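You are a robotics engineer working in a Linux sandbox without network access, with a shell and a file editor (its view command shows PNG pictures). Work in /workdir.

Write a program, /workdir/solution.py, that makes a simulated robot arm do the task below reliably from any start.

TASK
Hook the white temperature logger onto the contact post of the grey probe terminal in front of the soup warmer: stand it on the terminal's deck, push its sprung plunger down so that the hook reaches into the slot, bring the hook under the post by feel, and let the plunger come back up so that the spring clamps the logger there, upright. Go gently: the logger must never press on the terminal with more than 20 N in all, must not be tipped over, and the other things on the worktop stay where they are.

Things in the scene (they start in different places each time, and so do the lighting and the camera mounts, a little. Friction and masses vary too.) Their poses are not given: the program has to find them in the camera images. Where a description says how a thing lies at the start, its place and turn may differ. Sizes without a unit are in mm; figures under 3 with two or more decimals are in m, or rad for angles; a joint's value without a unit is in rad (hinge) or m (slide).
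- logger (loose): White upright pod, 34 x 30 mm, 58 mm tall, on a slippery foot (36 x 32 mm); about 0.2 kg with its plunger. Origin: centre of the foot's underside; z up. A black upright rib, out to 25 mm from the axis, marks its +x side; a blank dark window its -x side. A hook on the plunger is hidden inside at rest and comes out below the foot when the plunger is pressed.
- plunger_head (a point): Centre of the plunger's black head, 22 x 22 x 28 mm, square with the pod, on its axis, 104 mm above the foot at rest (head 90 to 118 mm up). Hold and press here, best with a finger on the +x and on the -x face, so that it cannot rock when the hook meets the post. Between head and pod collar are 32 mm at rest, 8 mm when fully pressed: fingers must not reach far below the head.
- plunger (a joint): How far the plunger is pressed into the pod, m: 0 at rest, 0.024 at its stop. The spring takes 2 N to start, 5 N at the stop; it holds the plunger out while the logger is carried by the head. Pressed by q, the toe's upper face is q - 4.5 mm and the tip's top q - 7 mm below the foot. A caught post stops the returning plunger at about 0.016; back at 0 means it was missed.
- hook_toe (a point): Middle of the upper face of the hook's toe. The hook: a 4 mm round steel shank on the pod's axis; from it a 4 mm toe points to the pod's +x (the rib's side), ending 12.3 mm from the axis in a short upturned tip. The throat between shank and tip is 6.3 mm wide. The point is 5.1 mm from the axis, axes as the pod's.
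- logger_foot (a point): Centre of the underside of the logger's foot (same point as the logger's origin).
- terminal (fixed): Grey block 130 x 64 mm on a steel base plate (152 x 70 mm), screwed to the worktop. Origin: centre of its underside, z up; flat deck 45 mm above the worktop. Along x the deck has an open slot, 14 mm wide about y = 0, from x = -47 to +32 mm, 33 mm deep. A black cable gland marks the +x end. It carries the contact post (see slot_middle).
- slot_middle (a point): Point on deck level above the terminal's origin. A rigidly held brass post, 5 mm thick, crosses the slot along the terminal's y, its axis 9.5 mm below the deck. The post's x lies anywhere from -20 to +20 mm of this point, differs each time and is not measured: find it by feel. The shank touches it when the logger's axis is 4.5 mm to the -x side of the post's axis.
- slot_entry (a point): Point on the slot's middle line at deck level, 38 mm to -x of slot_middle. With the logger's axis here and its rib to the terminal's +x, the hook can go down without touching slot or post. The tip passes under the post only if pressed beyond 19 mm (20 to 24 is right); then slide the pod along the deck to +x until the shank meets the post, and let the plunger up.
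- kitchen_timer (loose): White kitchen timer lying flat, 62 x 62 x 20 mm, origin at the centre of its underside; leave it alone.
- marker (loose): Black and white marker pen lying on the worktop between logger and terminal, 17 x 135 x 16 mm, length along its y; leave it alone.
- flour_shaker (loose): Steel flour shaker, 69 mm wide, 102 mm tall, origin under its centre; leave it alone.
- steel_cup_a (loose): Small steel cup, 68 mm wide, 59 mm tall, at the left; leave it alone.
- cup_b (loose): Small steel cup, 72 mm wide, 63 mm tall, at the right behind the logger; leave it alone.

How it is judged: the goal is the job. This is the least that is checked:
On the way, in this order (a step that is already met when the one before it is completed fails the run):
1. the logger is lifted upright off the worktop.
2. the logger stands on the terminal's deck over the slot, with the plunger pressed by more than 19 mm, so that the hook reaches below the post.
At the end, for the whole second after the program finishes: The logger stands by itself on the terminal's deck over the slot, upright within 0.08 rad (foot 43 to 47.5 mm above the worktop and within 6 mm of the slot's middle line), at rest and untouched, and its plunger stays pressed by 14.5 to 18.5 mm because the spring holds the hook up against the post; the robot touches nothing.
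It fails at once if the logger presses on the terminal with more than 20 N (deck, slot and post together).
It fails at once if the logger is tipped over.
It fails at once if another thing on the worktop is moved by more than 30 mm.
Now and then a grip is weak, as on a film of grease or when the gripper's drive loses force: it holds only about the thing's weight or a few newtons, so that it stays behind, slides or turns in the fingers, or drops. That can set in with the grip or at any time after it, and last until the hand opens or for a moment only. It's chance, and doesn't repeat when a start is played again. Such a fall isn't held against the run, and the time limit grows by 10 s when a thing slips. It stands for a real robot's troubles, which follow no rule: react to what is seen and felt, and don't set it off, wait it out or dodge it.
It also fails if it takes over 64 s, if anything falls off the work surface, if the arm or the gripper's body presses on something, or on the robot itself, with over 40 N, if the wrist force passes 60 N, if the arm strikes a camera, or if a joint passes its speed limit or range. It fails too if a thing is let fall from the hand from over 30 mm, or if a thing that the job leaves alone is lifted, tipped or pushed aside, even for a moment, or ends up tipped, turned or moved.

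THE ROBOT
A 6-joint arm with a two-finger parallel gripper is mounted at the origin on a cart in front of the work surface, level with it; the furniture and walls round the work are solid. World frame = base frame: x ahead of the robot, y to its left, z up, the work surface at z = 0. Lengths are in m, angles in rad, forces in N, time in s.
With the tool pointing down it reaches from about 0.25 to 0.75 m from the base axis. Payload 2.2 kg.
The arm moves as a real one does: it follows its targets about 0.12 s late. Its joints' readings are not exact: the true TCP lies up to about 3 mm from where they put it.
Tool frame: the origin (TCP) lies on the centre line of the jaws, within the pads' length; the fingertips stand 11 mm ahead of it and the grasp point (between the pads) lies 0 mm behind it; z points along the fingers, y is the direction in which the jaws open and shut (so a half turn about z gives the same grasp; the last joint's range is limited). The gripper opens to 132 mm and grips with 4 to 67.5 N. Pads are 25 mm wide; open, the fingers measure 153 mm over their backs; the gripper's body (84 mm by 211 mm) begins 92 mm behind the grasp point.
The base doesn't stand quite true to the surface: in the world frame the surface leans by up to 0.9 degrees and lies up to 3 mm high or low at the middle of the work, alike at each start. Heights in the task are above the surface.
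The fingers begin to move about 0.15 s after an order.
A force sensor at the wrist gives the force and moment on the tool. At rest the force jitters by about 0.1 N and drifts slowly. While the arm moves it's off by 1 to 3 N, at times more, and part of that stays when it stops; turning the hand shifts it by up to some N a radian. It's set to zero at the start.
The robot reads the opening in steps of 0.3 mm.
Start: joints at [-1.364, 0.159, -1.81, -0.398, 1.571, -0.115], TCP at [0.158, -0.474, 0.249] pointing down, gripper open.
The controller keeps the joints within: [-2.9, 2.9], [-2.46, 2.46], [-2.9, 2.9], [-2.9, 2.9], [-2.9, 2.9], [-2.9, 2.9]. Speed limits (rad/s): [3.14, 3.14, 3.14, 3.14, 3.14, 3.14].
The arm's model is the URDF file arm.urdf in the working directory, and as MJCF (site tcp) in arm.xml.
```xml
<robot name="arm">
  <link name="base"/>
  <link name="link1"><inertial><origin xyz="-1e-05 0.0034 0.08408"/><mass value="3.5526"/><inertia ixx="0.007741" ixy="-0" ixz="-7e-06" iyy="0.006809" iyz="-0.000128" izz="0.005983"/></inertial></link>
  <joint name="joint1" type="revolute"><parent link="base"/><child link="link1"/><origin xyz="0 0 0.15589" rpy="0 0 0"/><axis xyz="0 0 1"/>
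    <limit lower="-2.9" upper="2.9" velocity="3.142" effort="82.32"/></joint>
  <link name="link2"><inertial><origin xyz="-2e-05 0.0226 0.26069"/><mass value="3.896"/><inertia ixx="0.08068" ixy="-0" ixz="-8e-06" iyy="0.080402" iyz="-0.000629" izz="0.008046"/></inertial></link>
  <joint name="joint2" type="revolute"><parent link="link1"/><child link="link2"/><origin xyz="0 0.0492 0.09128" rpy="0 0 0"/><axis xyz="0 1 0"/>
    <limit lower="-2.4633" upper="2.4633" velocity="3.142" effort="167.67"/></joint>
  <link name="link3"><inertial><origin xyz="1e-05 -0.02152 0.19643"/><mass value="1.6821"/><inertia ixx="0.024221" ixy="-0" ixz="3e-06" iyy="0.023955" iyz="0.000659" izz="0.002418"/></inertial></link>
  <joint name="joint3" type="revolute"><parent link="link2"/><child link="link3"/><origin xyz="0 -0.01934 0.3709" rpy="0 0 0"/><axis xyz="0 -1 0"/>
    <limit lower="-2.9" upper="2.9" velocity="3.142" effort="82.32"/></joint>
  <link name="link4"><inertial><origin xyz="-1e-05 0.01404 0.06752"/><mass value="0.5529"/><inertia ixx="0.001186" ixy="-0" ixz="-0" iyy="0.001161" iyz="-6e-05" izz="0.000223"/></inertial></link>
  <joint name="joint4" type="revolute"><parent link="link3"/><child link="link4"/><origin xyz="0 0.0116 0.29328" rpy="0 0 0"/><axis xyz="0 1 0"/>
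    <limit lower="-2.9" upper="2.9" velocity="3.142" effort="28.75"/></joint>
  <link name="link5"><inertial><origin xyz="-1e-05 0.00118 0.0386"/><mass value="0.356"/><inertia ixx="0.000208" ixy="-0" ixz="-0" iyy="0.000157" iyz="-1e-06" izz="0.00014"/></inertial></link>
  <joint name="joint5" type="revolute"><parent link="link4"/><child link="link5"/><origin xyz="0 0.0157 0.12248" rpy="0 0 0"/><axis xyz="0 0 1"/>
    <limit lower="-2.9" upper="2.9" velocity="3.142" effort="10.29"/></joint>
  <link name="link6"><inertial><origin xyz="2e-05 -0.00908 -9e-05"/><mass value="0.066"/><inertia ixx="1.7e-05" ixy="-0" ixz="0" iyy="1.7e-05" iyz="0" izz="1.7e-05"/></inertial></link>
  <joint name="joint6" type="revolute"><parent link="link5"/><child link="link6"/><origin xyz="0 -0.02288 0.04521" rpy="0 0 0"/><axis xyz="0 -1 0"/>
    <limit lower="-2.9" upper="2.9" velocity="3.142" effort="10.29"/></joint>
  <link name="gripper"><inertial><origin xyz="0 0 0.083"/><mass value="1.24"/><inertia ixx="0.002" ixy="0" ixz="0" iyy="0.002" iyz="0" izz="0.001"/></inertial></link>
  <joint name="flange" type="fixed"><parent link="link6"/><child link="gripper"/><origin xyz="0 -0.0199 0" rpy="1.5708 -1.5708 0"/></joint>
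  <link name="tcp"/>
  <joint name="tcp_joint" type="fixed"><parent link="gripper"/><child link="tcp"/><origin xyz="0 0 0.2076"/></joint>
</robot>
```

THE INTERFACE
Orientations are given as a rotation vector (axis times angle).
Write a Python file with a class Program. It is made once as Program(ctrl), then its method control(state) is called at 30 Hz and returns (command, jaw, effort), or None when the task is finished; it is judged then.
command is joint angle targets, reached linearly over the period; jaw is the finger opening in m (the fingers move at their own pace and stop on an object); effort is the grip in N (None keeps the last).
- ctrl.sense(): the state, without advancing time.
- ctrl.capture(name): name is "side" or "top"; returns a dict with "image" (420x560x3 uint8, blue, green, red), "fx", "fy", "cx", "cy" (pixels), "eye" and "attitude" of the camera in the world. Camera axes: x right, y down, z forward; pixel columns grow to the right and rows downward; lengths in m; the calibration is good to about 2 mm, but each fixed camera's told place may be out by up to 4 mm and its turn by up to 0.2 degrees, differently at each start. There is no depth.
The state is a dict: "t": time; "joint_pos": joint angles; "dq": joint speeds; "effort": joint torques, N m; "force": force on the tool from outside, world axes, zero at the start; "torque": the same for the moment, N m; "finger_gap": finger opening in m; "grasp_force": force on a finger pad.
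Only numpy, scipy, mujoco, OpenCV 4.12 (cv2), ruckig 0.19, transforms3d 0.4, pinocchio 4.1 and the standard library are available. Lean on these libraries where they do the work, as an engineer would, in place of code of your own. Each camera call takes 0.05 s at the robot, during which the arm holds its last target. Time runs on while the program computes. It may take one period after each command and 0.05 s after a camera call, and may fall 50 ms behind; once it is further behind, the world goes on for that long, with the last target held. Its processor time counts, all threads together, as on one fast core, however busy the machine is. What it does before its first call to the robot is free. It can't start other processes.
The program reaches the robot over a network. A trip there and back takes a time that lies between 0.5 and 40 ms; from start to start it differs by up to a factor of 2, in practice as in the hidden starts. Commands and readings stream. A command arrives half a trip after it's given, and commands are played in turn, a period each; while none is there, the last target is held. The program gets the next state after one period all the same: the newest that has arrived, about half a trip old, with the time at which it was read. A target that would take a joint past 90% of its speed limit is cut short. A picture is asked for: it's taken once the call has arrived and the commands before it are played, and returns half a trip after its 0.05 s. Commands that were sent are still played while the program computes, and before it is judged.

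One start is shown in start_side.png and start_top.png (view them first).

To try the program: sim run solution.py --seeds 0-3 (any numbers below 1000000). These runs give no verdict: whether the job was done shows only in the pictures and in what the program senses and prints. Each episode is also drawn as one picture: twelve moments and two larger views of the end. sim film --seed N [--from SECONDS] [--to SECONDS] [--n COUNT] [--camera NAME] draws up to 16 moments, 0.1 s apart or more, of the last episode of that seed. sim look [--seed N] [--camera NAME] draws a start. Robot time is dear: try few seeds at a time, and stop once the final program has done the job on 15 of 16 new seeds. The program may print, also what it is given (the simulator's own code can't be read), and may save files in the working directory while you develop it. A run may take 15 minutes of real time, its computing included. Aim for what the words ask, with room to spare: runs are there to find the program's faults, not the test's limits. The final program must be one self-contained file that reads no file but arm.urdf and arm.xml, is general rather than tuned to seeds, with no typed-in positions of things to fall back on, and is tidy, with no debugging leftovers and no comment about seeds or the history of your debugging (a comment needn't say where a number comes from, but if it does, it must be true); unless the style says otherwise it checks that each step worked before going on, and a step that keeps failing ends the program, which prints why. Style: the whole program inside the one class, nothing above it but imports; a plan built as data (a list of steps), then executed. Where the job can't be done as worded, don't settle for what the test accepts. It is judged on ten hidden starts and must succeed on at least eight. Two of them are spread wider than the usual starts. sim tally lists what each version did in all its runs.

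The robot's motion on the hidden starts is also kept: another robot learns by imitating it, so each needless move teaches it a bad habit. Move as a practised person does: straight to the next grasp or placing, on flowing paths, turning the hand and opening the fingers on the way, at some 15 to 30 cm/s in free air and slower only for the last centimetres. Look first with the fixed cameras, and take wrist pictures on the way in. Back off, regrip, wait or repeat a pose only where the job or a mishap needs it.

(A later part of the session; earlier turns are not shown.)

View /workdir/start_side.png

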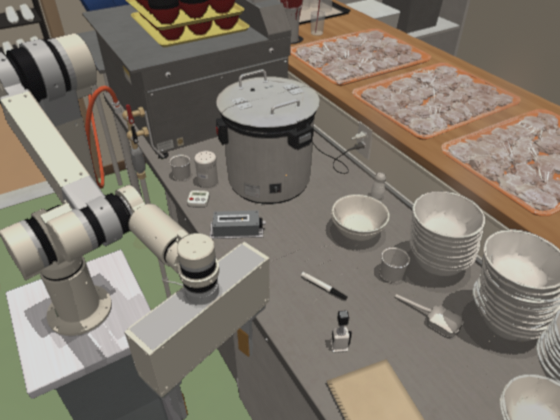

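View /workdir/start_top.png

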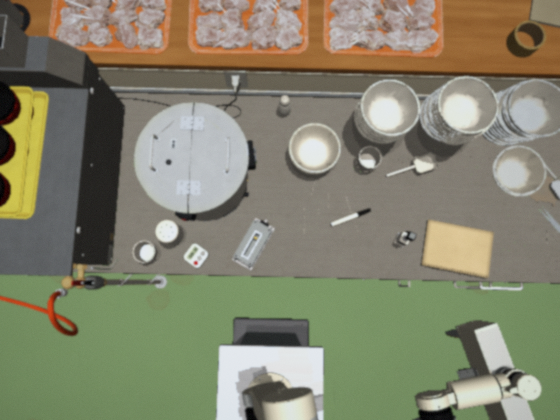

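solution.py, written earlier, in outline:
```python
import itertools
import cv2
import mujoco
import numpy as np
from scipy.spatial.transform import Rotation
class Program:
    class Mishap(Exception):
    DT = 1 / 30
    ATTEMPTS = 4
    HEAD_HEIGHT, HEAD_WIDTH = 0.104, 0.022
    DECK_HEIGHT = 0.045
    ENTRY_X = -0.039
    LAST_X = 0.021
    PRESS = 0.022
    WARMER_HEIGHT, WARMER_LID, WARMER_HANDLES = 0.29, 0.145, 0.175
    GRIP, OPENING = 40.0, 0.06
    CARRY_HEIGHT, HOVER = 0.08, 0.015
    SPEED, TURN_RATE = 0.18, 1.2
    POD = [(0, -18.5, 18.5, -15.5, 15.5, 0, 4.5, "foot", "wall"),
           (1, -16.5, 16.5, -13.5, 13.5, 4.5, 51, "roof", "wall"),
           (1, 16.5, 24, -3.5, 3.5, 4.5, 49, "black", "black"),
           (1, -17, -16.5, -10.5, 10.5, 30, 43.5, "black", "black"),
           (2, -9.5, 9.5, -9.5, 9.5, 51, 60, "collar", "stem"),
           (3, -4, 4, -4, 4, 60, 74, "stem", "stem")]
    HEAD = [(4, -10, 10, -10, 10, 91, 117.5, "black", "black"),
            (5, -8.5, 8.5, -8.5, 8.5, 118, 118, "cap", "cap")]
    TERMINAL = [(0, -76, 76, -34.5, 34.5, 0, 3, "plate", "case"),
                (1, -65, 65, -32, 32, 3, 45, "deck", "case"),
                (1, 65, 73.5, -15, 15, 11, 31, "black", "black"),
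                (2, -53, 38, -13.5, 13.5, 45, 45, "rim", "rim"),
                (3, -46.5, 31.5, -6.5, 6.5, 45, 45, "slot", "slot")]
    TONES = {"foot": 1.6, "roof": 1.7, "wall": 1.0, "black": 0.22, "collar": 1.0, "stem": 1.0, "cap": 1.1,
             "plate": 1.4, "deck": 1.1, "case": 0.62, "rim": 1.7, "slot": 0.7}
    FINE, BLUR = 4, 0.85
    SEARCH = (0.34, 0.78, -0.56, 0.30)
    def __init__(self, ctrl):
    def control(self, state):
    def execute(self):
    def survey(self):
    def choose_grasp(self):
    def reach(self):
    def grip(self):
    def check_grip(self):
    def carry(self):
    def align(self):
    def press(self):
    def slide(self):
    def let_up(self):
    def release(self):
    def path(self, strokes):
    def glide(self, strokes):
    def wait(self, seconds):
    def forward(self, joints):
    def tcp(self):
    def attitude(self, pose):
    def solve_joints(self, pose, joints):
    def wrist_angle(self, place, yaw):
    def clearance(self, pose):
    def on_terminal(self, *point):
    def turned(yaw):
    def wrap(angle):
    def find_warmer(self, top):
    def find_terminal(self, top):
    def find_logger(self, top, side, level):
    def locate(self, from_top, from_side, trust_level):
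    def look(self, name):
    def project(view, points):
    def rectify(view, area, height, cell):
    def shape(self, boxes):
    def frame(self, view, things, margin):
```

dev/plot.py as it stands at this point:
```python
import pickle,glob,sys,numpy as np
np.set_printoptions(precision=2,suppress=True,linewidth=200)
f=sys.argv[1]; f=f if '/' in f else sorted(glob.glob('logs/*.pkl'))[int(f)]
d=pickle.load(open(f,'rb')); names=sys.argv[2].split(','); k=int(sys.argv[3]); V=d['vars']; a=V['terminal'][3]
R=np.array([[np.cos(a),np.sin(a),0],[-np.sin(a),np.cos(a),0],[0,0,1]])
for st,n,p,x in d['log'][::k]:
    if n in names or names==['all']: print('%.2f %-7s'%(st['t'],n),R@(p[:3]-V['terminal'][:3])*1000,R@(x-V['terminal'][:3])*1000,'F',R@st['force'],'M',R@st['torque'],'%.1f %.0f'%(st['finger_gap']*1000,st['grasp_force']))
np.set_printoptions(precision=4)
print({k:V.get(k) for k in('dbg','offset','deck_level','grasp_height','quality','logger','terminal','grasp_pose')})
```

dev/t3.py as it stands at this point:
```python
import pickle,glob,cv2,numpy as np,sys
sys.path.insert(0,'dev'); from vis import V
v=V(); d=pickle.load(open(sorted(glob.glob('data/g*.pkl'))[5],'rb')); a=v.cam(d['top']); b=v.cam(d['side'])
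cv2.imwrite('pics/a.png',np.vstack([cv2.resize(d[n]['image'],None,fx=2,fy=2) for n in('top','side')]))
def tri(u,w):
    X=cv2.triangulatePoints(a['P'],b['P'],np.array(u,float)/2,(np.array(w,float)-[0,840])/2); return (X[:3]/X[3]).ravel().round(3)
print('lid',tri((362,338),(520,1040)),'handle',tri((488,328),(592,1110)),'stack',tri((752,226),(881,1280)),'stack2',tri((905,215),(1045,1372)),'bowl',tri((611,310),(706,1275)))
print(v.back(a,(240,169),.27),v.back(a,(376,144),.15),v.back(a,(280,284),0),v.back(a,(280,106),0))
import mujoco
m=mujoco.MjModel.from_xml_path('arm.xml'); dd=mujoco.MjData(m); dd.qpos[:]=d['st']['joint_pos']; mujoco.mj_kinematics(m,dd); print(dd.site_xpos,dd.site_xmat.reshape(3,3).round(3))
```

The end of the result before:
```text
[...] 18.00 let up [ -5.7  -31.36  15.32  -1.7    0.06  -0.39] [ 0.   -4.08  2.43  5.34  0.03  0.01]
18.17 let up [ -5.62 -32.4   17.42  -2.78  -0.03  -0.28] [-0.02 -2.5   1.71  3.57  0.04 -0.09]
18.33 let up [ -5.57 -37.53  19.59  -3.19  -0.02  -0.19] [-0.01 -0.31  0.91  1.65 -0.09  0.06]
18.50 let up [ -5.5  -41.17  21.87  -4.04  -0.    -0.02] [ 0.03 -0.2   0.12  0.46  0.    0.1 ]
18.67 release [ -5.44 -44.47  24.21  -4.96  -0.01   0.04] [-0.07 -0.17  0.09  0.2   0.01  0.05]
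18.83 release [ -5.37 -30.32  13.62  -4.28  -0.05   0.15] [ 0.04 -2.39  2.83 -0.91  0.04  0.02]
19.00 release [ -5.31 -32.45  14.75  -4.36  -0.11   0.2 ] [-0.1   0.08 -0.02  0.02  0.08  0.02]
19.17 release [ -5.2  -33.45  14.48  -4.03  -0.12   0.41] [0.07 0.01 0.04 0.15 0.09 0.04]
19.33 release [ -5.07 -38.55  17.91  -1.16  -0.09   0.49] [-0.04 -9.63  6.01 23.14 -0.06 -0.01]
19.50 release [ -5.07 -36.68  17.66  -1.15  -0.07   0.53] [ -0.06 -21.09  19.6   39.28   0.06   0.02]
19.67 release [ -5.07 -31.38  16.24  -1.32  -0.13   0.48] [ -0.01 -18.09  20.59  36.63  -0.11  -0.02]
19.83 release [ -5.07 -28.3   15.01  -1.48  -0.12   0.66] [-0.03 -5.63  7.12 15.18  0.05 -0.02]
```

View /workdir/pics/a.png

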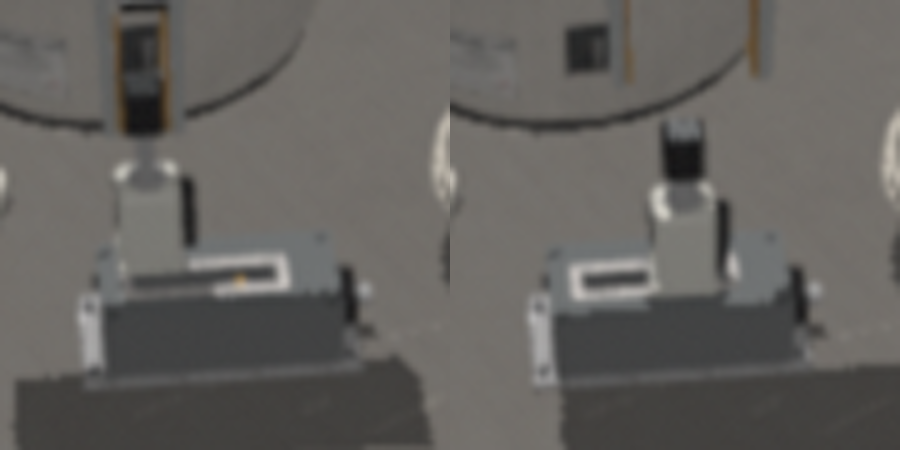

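```bash
cd /workdir; python -c "import matplotlib; print(matplotlib.__version__)"; cat > dev/servo.py <<'E'
import pickle,glob,sys,numpy as np,cv2,mujoco
sys.path.insert(0,'.'); from solution import Program
def load(f):
    d=pickle.load(open(f,'rb')); p=Program(None); L=d['log']
    t=np.array([l[0]['t'] for l in L]); q=np.array([l[0]['joint_pos'] for l in L]); dq=np.array([l[0]['dq'] for l in L]); e=np.array([l[0]['effort'] for l in L])
    c=[];j=q[0];G=[]
    for l,qq in zip(L,q):
        j=l[4] if len(l)>4 else p.solve_joints(l[2],j); c.append(j)
        p.arm_data.qpos[:]=qq; mujoco.mj_forward(p.arm,p.arm_data); G.append(p.arm_data.qfrc_bias.copy())
    return t,q,dq,e-np.array(G),np.array(c)
def plot(rows,t,name):
    out=[]
    for title,ys in rows:
        im=np.full((190,1800,3),255,np.uint8); lo=min(y.min() for y in ys); hi=max(y.max() for y in ys)+1e-9
        X=(t-t[0])/(t[-1]-t[0])*1790
        for s in np.arange(np.ceil(t[0]),t[-1]): x=int((s-t[0])/(t[-1]-t[0])*1790); cv2.line(im,(x,0),(x,190),(220,220,220)); cv2.putText(im,'%d'%s,(x,185),0,.4,(0,0,0))
        y0=int(180-(0-lo)/(hi-lo)*170); cv2.line(im,(0,y0),(1800,y0),(150,150,150))
        for y,c in zip(ys,((255,0,0),(0,150,0),(0,0,255),(0,0,0))): cv2.polylines(im,[np.c_[X,180-(y-lo)/(hi-lo)*170].astype(np.int32)],False,c,1,cv2.LINE_AA)
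        cv2.putText(im,'%s [%.3g %.3g]'%(title,lo,hi),(5,15),0,.5,(0,0,0)); cv2.line(im,(0,189),(1800,189),(0,0,0)); out.append(im)
    cv2.imwrite(name,np.vstack(out))
if __name__=='__main__':
    t,q,dq,u,c=load(sorted(glob.glob('logs/*.pkl'))[-1]); rows=[]
    for j in range(4):
        er=np.interp(t-.17,t,c[:,j])-q[:,j]
        rows+=[('j%d err mrad (blue), speed*100 (green)'%(j+1),[np.clip(er*1000,-20,20),np.clip(dq[:,j]*100,-8,8)]),('torque',[u[:,j]])]
    plot(rows,t,'pics/a.png')
E
python dev/servo.py
```

View /workdir/pics/a.png

```text
Traceback (most recent call last):
  File "<string>", line 1, in <module>
    import matplotlib; print(matplotlib.__version__)
    ^^^^^^^^^^^^^^^^^
ModuleNotFoundError: No module named 'matplotlib'
```

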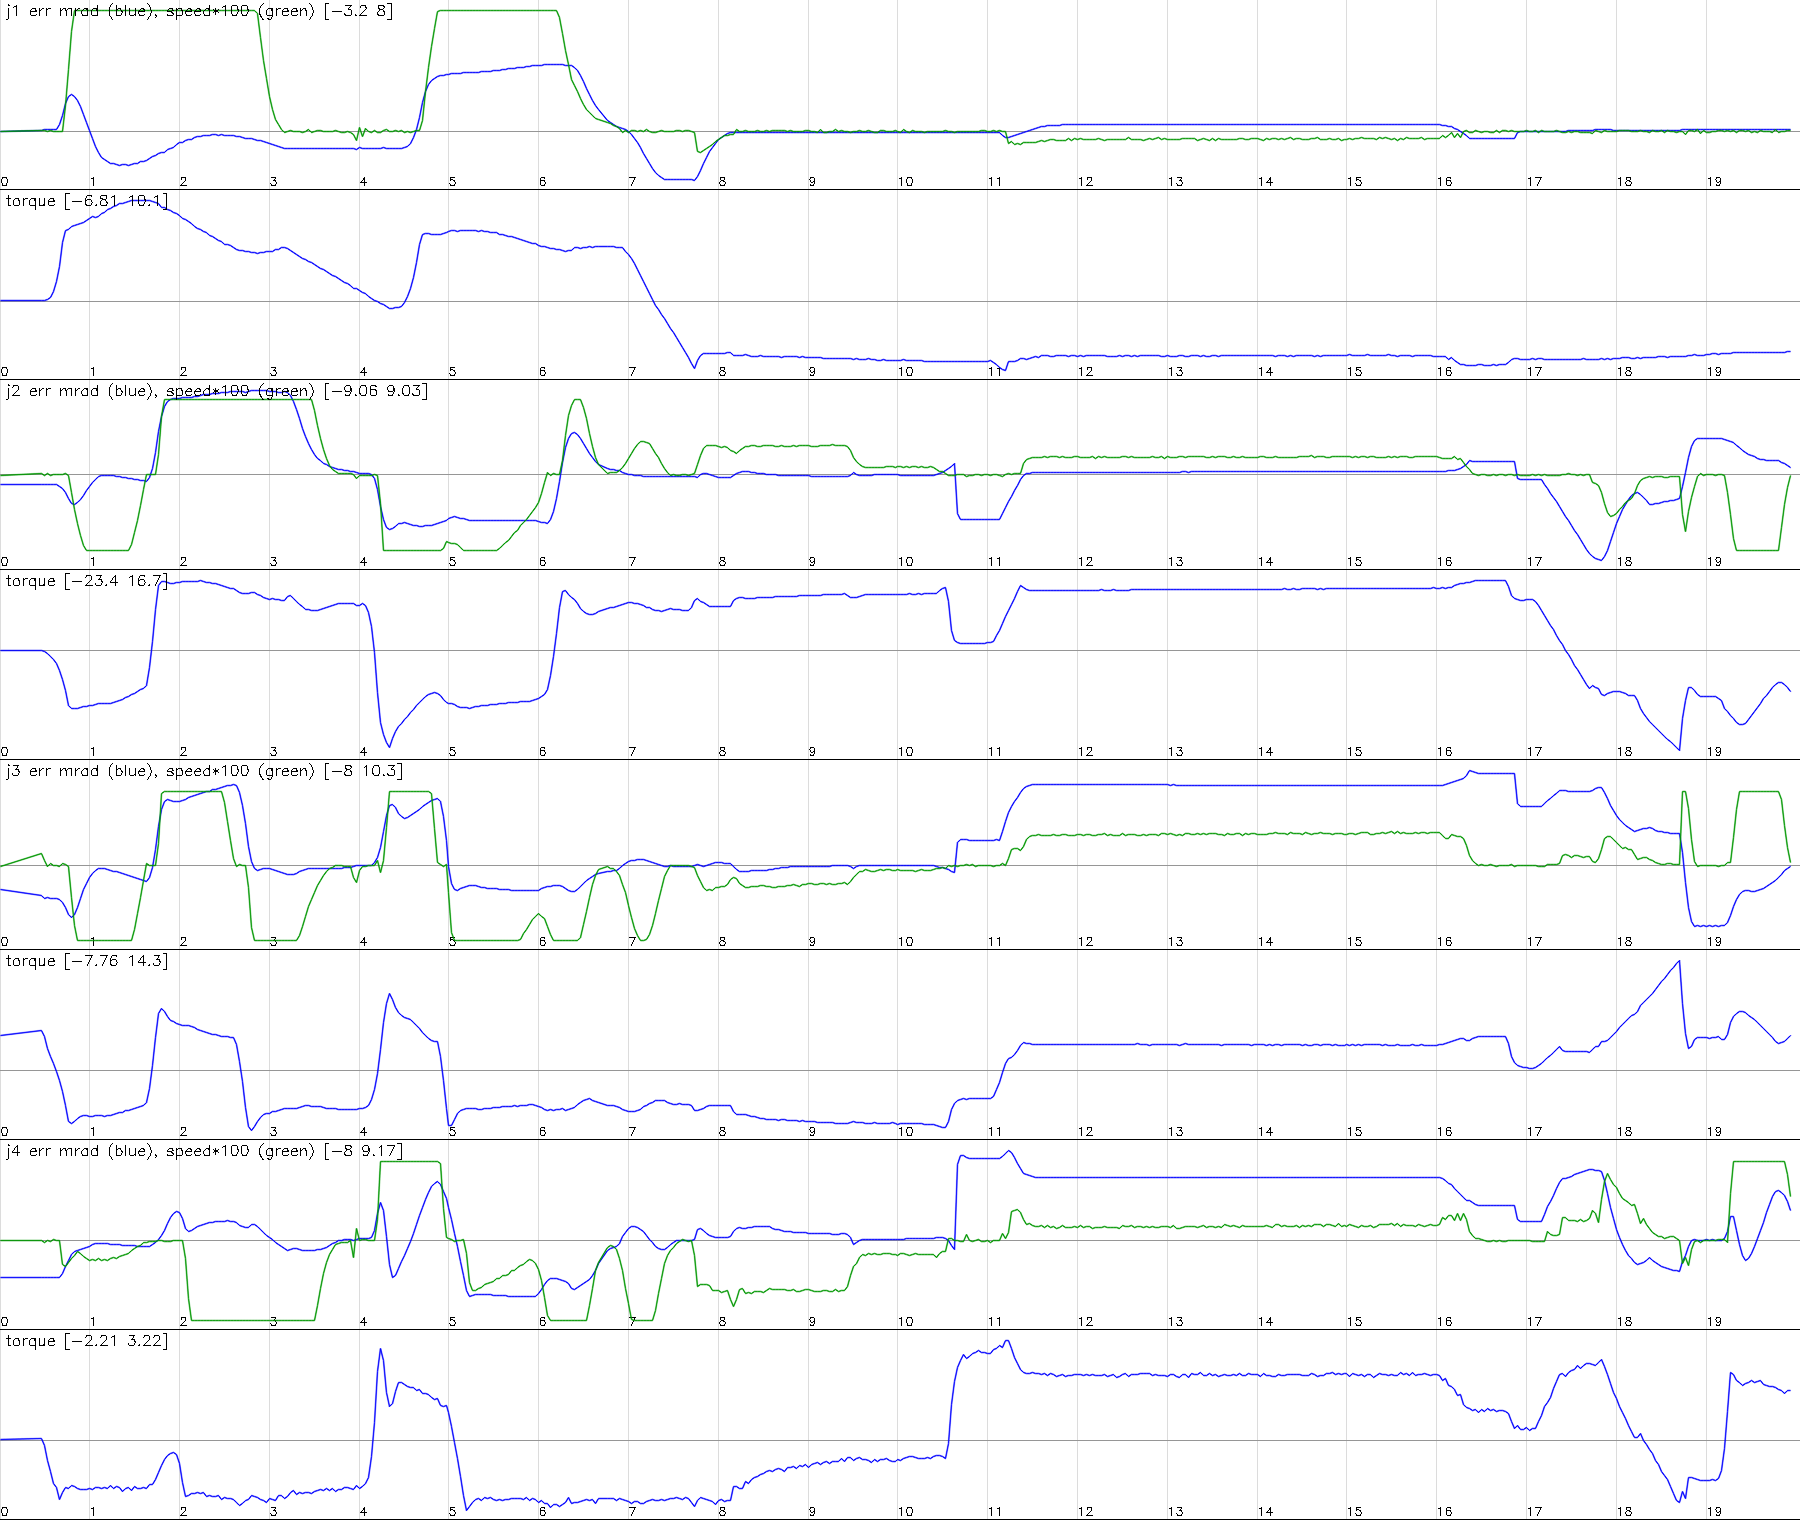

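```bash
cd /workdir; cat > dev/ident.py <<'E'
import sys,glob,numpy as np
sys.path.insert(0,'dev'); from servo import *
from scipy.signal import lfilter
from scipy.optimize import least_squares
np.set_printoptions(precision=3,suppress=True,linewidth=200)
t,q,dq,u,c=load(sorted(glob.glob('logs/*.pkl'))[0])
print(np.diff(t)[200:230])
h=.002; T=np.arange(0,t[-1],h)
def ref(j,d,tau,n):
    r=np.interp(T-d,t,c[:,j])-c[0,j]
    for _ in range(n):
        a=np.exp(-h/tau); r=lfilter([1-a],[1,-a],r)
    return np.interp(t,T,r)+c[0,j],np.interp(t,T,np.gradient(r,h))
m=(t>10.55)&(t<17.7)
for n in(1,2):
  for j in range(6):
    def res(x,ret=False):
        r,v=ref(j,x[0],x[1],n); A=np.c_[r-q[:,j],v,dq[:,j],np.ones(len(t))][m]; k=np.linalg.lstsq(A,u[m,j],rcond=None)[0]
        return k if ret else A@k-u[m,j]
    s=min((least_squares(res,[d,.03],bounds=([0,.002],[.3,.3]),diff_step=1e-2) for d in(.05,.1,.14)),key=lambda s:s.cost); print(n,j,s.x,res(s.x,True),np.std(s.fun))
for a,b in((10.35,10.9),(16.7,17.0),(17.7,18.3)):
  for i in np.where((t>a)&(t<b))[0]: print('%.3f'%t[i],(c[i]-q[i])*1000,u[i])
E
python dev/ident.py
```

```text
[0.033 0.033 0.033 0.033 0.033 0.033 0.033 0.033 0.033 0.033 0.033 0.033 0.033 0.033 0.033 0.033 0.033 0.033 0.033 0.033 0.033 0.033 0.033 0.033 0.033 0.033 0.033 0.033 0.033 0.033]
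1 0 [0.087 0.137] [1131.794  160.939  -83.094   -5.798] 0.06506540721457796
1 1 [0.065 0.027] [2410.868  -22.268 -143.799   13.241] 0.12487720584355248
1 2 [0.077 0.043] [1134.208    7.133  -54.89    -6.798] 0.08083695421609222
1 3 [0.081 0.062] [386.513   2.402  -9.995  -0.404] 0.0354254680483971
1 4 [0.122 0.07 ] [   -87.552 760616.336     -1.369     -0.011] 0.0370352147075635
1 5 [0.023 0.087] [404.245 -20.183  -3.591  -0.706] 0.035449926379062184
2 0 [0.078 0.022] [1128.727   42.845  -82.646   -5.8  ] 0.06507163424997366
2 1 [0.074 0.039] [2403.818  124.619 -146.775   13.235] 0.12364797873471246
2 2 [0.072 0.043] [1134.138   48.25   -54.996   -6.797] 0.08085991057864686
2 3 [0.076 0.062] [386.35   23.828 -10.024  -0.404] 0.03544252903425453
2 4 [0.203 0.002] [   -96.148 881247.68      -1.753     -0.013] 0.03682981865262096
2 5 [0.    0.057] [404.012 -19.221  -3.357  -0.705] 0.03543814630315001
10.367 [-0.06   1.415 -0.895 -2.093 -0.009 -0.002] [-5.924 13.404 -7.003 -0.571  0.017 -0.742]
10.400 [-0.057  1.418 -0.892 -2.09  -0.013 -0.002] [-6.009 13.446 -6.98  -0.515 -0.025 -0.628]
10.433 [-0.061  1.45  -0.939 -2.026 -0.025 -0.007] [-5.984 13.589 -7.212 -0.457 -0.041 -0.657]
10.467 [-0.073  1.552 -1.022 -1.947 -0.049 -0.009] [-5.928 14.203 -7.29  -0.47  -0.014 -0.676]
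10.500 [-0.082 -4.567  2.659  8.039 -0.065 -0.01 ] [-5.943 14.69  -7.43  -0.49  -0.017 -0.672]
10.533 [-0.087 -4.677  2.743  8.422 -0.08  -0.015] [-5.927 15.033 -7.428 -0.552  0.028 -0.685]
10.567 [-0.087 -4.733  2.806  8.647 -0.087 -0.015] [-5.94  11.626 -6.683 -0.07  -0.066 -0.71 ]
10.600 [-0.09  -4.733  2.807  8.649 -0.087 -0.014] [-5.955  4.84  -5.079  1.154 -0.04  -0.748]
10.633 [-0.089 -4.733  2.805  8.647 -0.088 -0.017] [-5.956  2.539 -4.36   1.89  -0.02  -0.627]
10.667 [-0.089 -4.733  2.804  8.649 -0.086 -0.013] [-5.931  1.849 -3.971  2.332  0.003 -0.7  ]
10.700 [-0.091 -4.73   2.803  8.649 -0.086 -0.014] [-5.963  1.684 -3.809  2.583 -0.006 -0.77 ]
10.733 [-0.091 -4.732  2.808  8.649 -0.088 -0.013] [-5.971  1.724 -3.714  2.75  -0.001 -0.679]
10.767 [-0.088 -4.707  2.747  8.409 -0.083 -0.014] [-5.979  1.753 -3.734  2.636  0.044 -0.713]
10.800 [-0.086 -4.704  2.738  8.357 -0.087 -0.011] [-5.976  1.802 -3.7    2.71  -0.032 -0.762]
10.833 [-0.087 -4.705  2.735  8.359 -0.088 -0.012] [-5.973  1.75  -3.622  2.803  0.017 -0.687]
10.867 [-0.088 -4.701  2.738  8.36  -0.086 -0.012] [-5.966  1.813 -3.639  2.813  0.084 -0.669]
16.733 [-0.007 -0.544  6.347  1.948 -0.22   0.42 ] [-6.281 16.606  4.401  0.956 -0.008 -0.717]
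16.767 [-0.005 -0.544  6.348  1.945 -0.217  0.42 ] [-6.278 16.599  4.446  0.951  0.022 -0.737]
16.800 [-0.009 -0.54   6.348  1.946 -0.218  0.423] [-6.057 15.225  3.47   0.861 -0.001 -0.66 ]
16.833 [-0.01  -0.542  6.345  1.944 -0.218  0.42 ] [-5.769 13.049  1.783  0.621 -0.015 -0.655]
16.867 [-0.005 -0.541  6.345  1.948 -0.216  0.42 ] [-5.656 12.241  0.976  0.408  0.001 -0.585]
16.900 [-0.005 -0.541  6.346  1.946 -0.218  0.42 ] [-5.703 12.021  0.598  0.486  0.021 -0.558]
16.933 [-0.007 -0.543  6.345  1.947 -0.216  0.419] [-5.719 11.969  0.503  0.348 -0.049 -0.552]
16.967 [-0.008 -0.542  6.344  1.946 -0.217  0.417] [-5.735 11.957  0.356  0.36  -0.008 -0.598]
17.733 [  0.086 -11.143   9.75   11.387  -0.063   0.434] [-5.737 -8.143  2.652  2.45   0.038 -0.509]
17.767 [  0.094 -11.343   9.981  11.252  -0.022   0.434] [-5.732 -8.584  3.145  2.399  0.01  -0.563]
17.800 [  0.101 -11.494  10.152  11.328  -0.006   0.433] [-5.779 -8.794  3.067  2.497  0.022 -0.5  ]
17.833 [  0.105 -11.51   10.101  11.176  -0.003   0.435] [ -5.697 -10.394   3.677   2.601   0.007  -0.403]
17.867 [  0.101 -11.145   9.634  10.295  -0.007   0.428] [ -5.746 -10.46    3.782   2.374   0.026  -0.498]
17.900 [  0.096 -10.442   8.945   8.937  -0.008   0.421] [ -5.651 -10.136   3.919   2.112  -0.012  -0.439]
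17.933 [ 0.095 -9.537  8.243  7.536 -0.005  0.425] [-5.741 -9.789  4.211  1.82   0.015 -0.447]
17.967 [ 0.091 -8.569  7.608  6.389 -0.007  0.424] [-5.675 -9.594  4.664  1.548 -0.031 -0.394]
18.000 [ 0.089 -7.646  7.092  5.356 -0.023  0.423] [-5.695 -9.562  5.033  1.367  0.061 -0.395]
18.033 [ 0.077 -6.822  6.687  4.484 -0.039  0.423] [-5.679 -9.621  5.511  1.102 -0.052 -0.399]
18.067 [ 0.069 -6.118  6.365  3.79  -0.057  0.424] [-5.596 -9.884  5.985  0.897  0.023 -0.318]
18.100 [ 0.067 -5.533  6.087  3.222 -0.076  0.426] [ -5.579 -10.079   6.371   0.704  -0.03   -0.364]
18.133 [ 0.056 -5.049  5.841  2.757 -0.098  0.428] [ -5.606 -10.423   6.737   0.486   0.057  -0.315]
18.167 [ 0.048 -4.654  5.621  2.38  -0.12   0.426] [ -5.617 -10.651   7.07    0.284  -0.027  -0.277]
18.200 [ 0.041 -4.358  5.448  2.044 -0.129  0.427] [ -5.66  -10.528   7.193   0.115  -0.041  -0.274]
18.233 [ 0.059 -3.849  5.155  0.951 -0.117  0.434] [ -5.557 -11.743   7.669   0.108  -0.061  -0.262]
18.267 [ 0.058 -3.57   4.96   0.23  -0.109  0.434] [ -5.623 -13.526   8.348   0.227  -0.037  -0.205]
```

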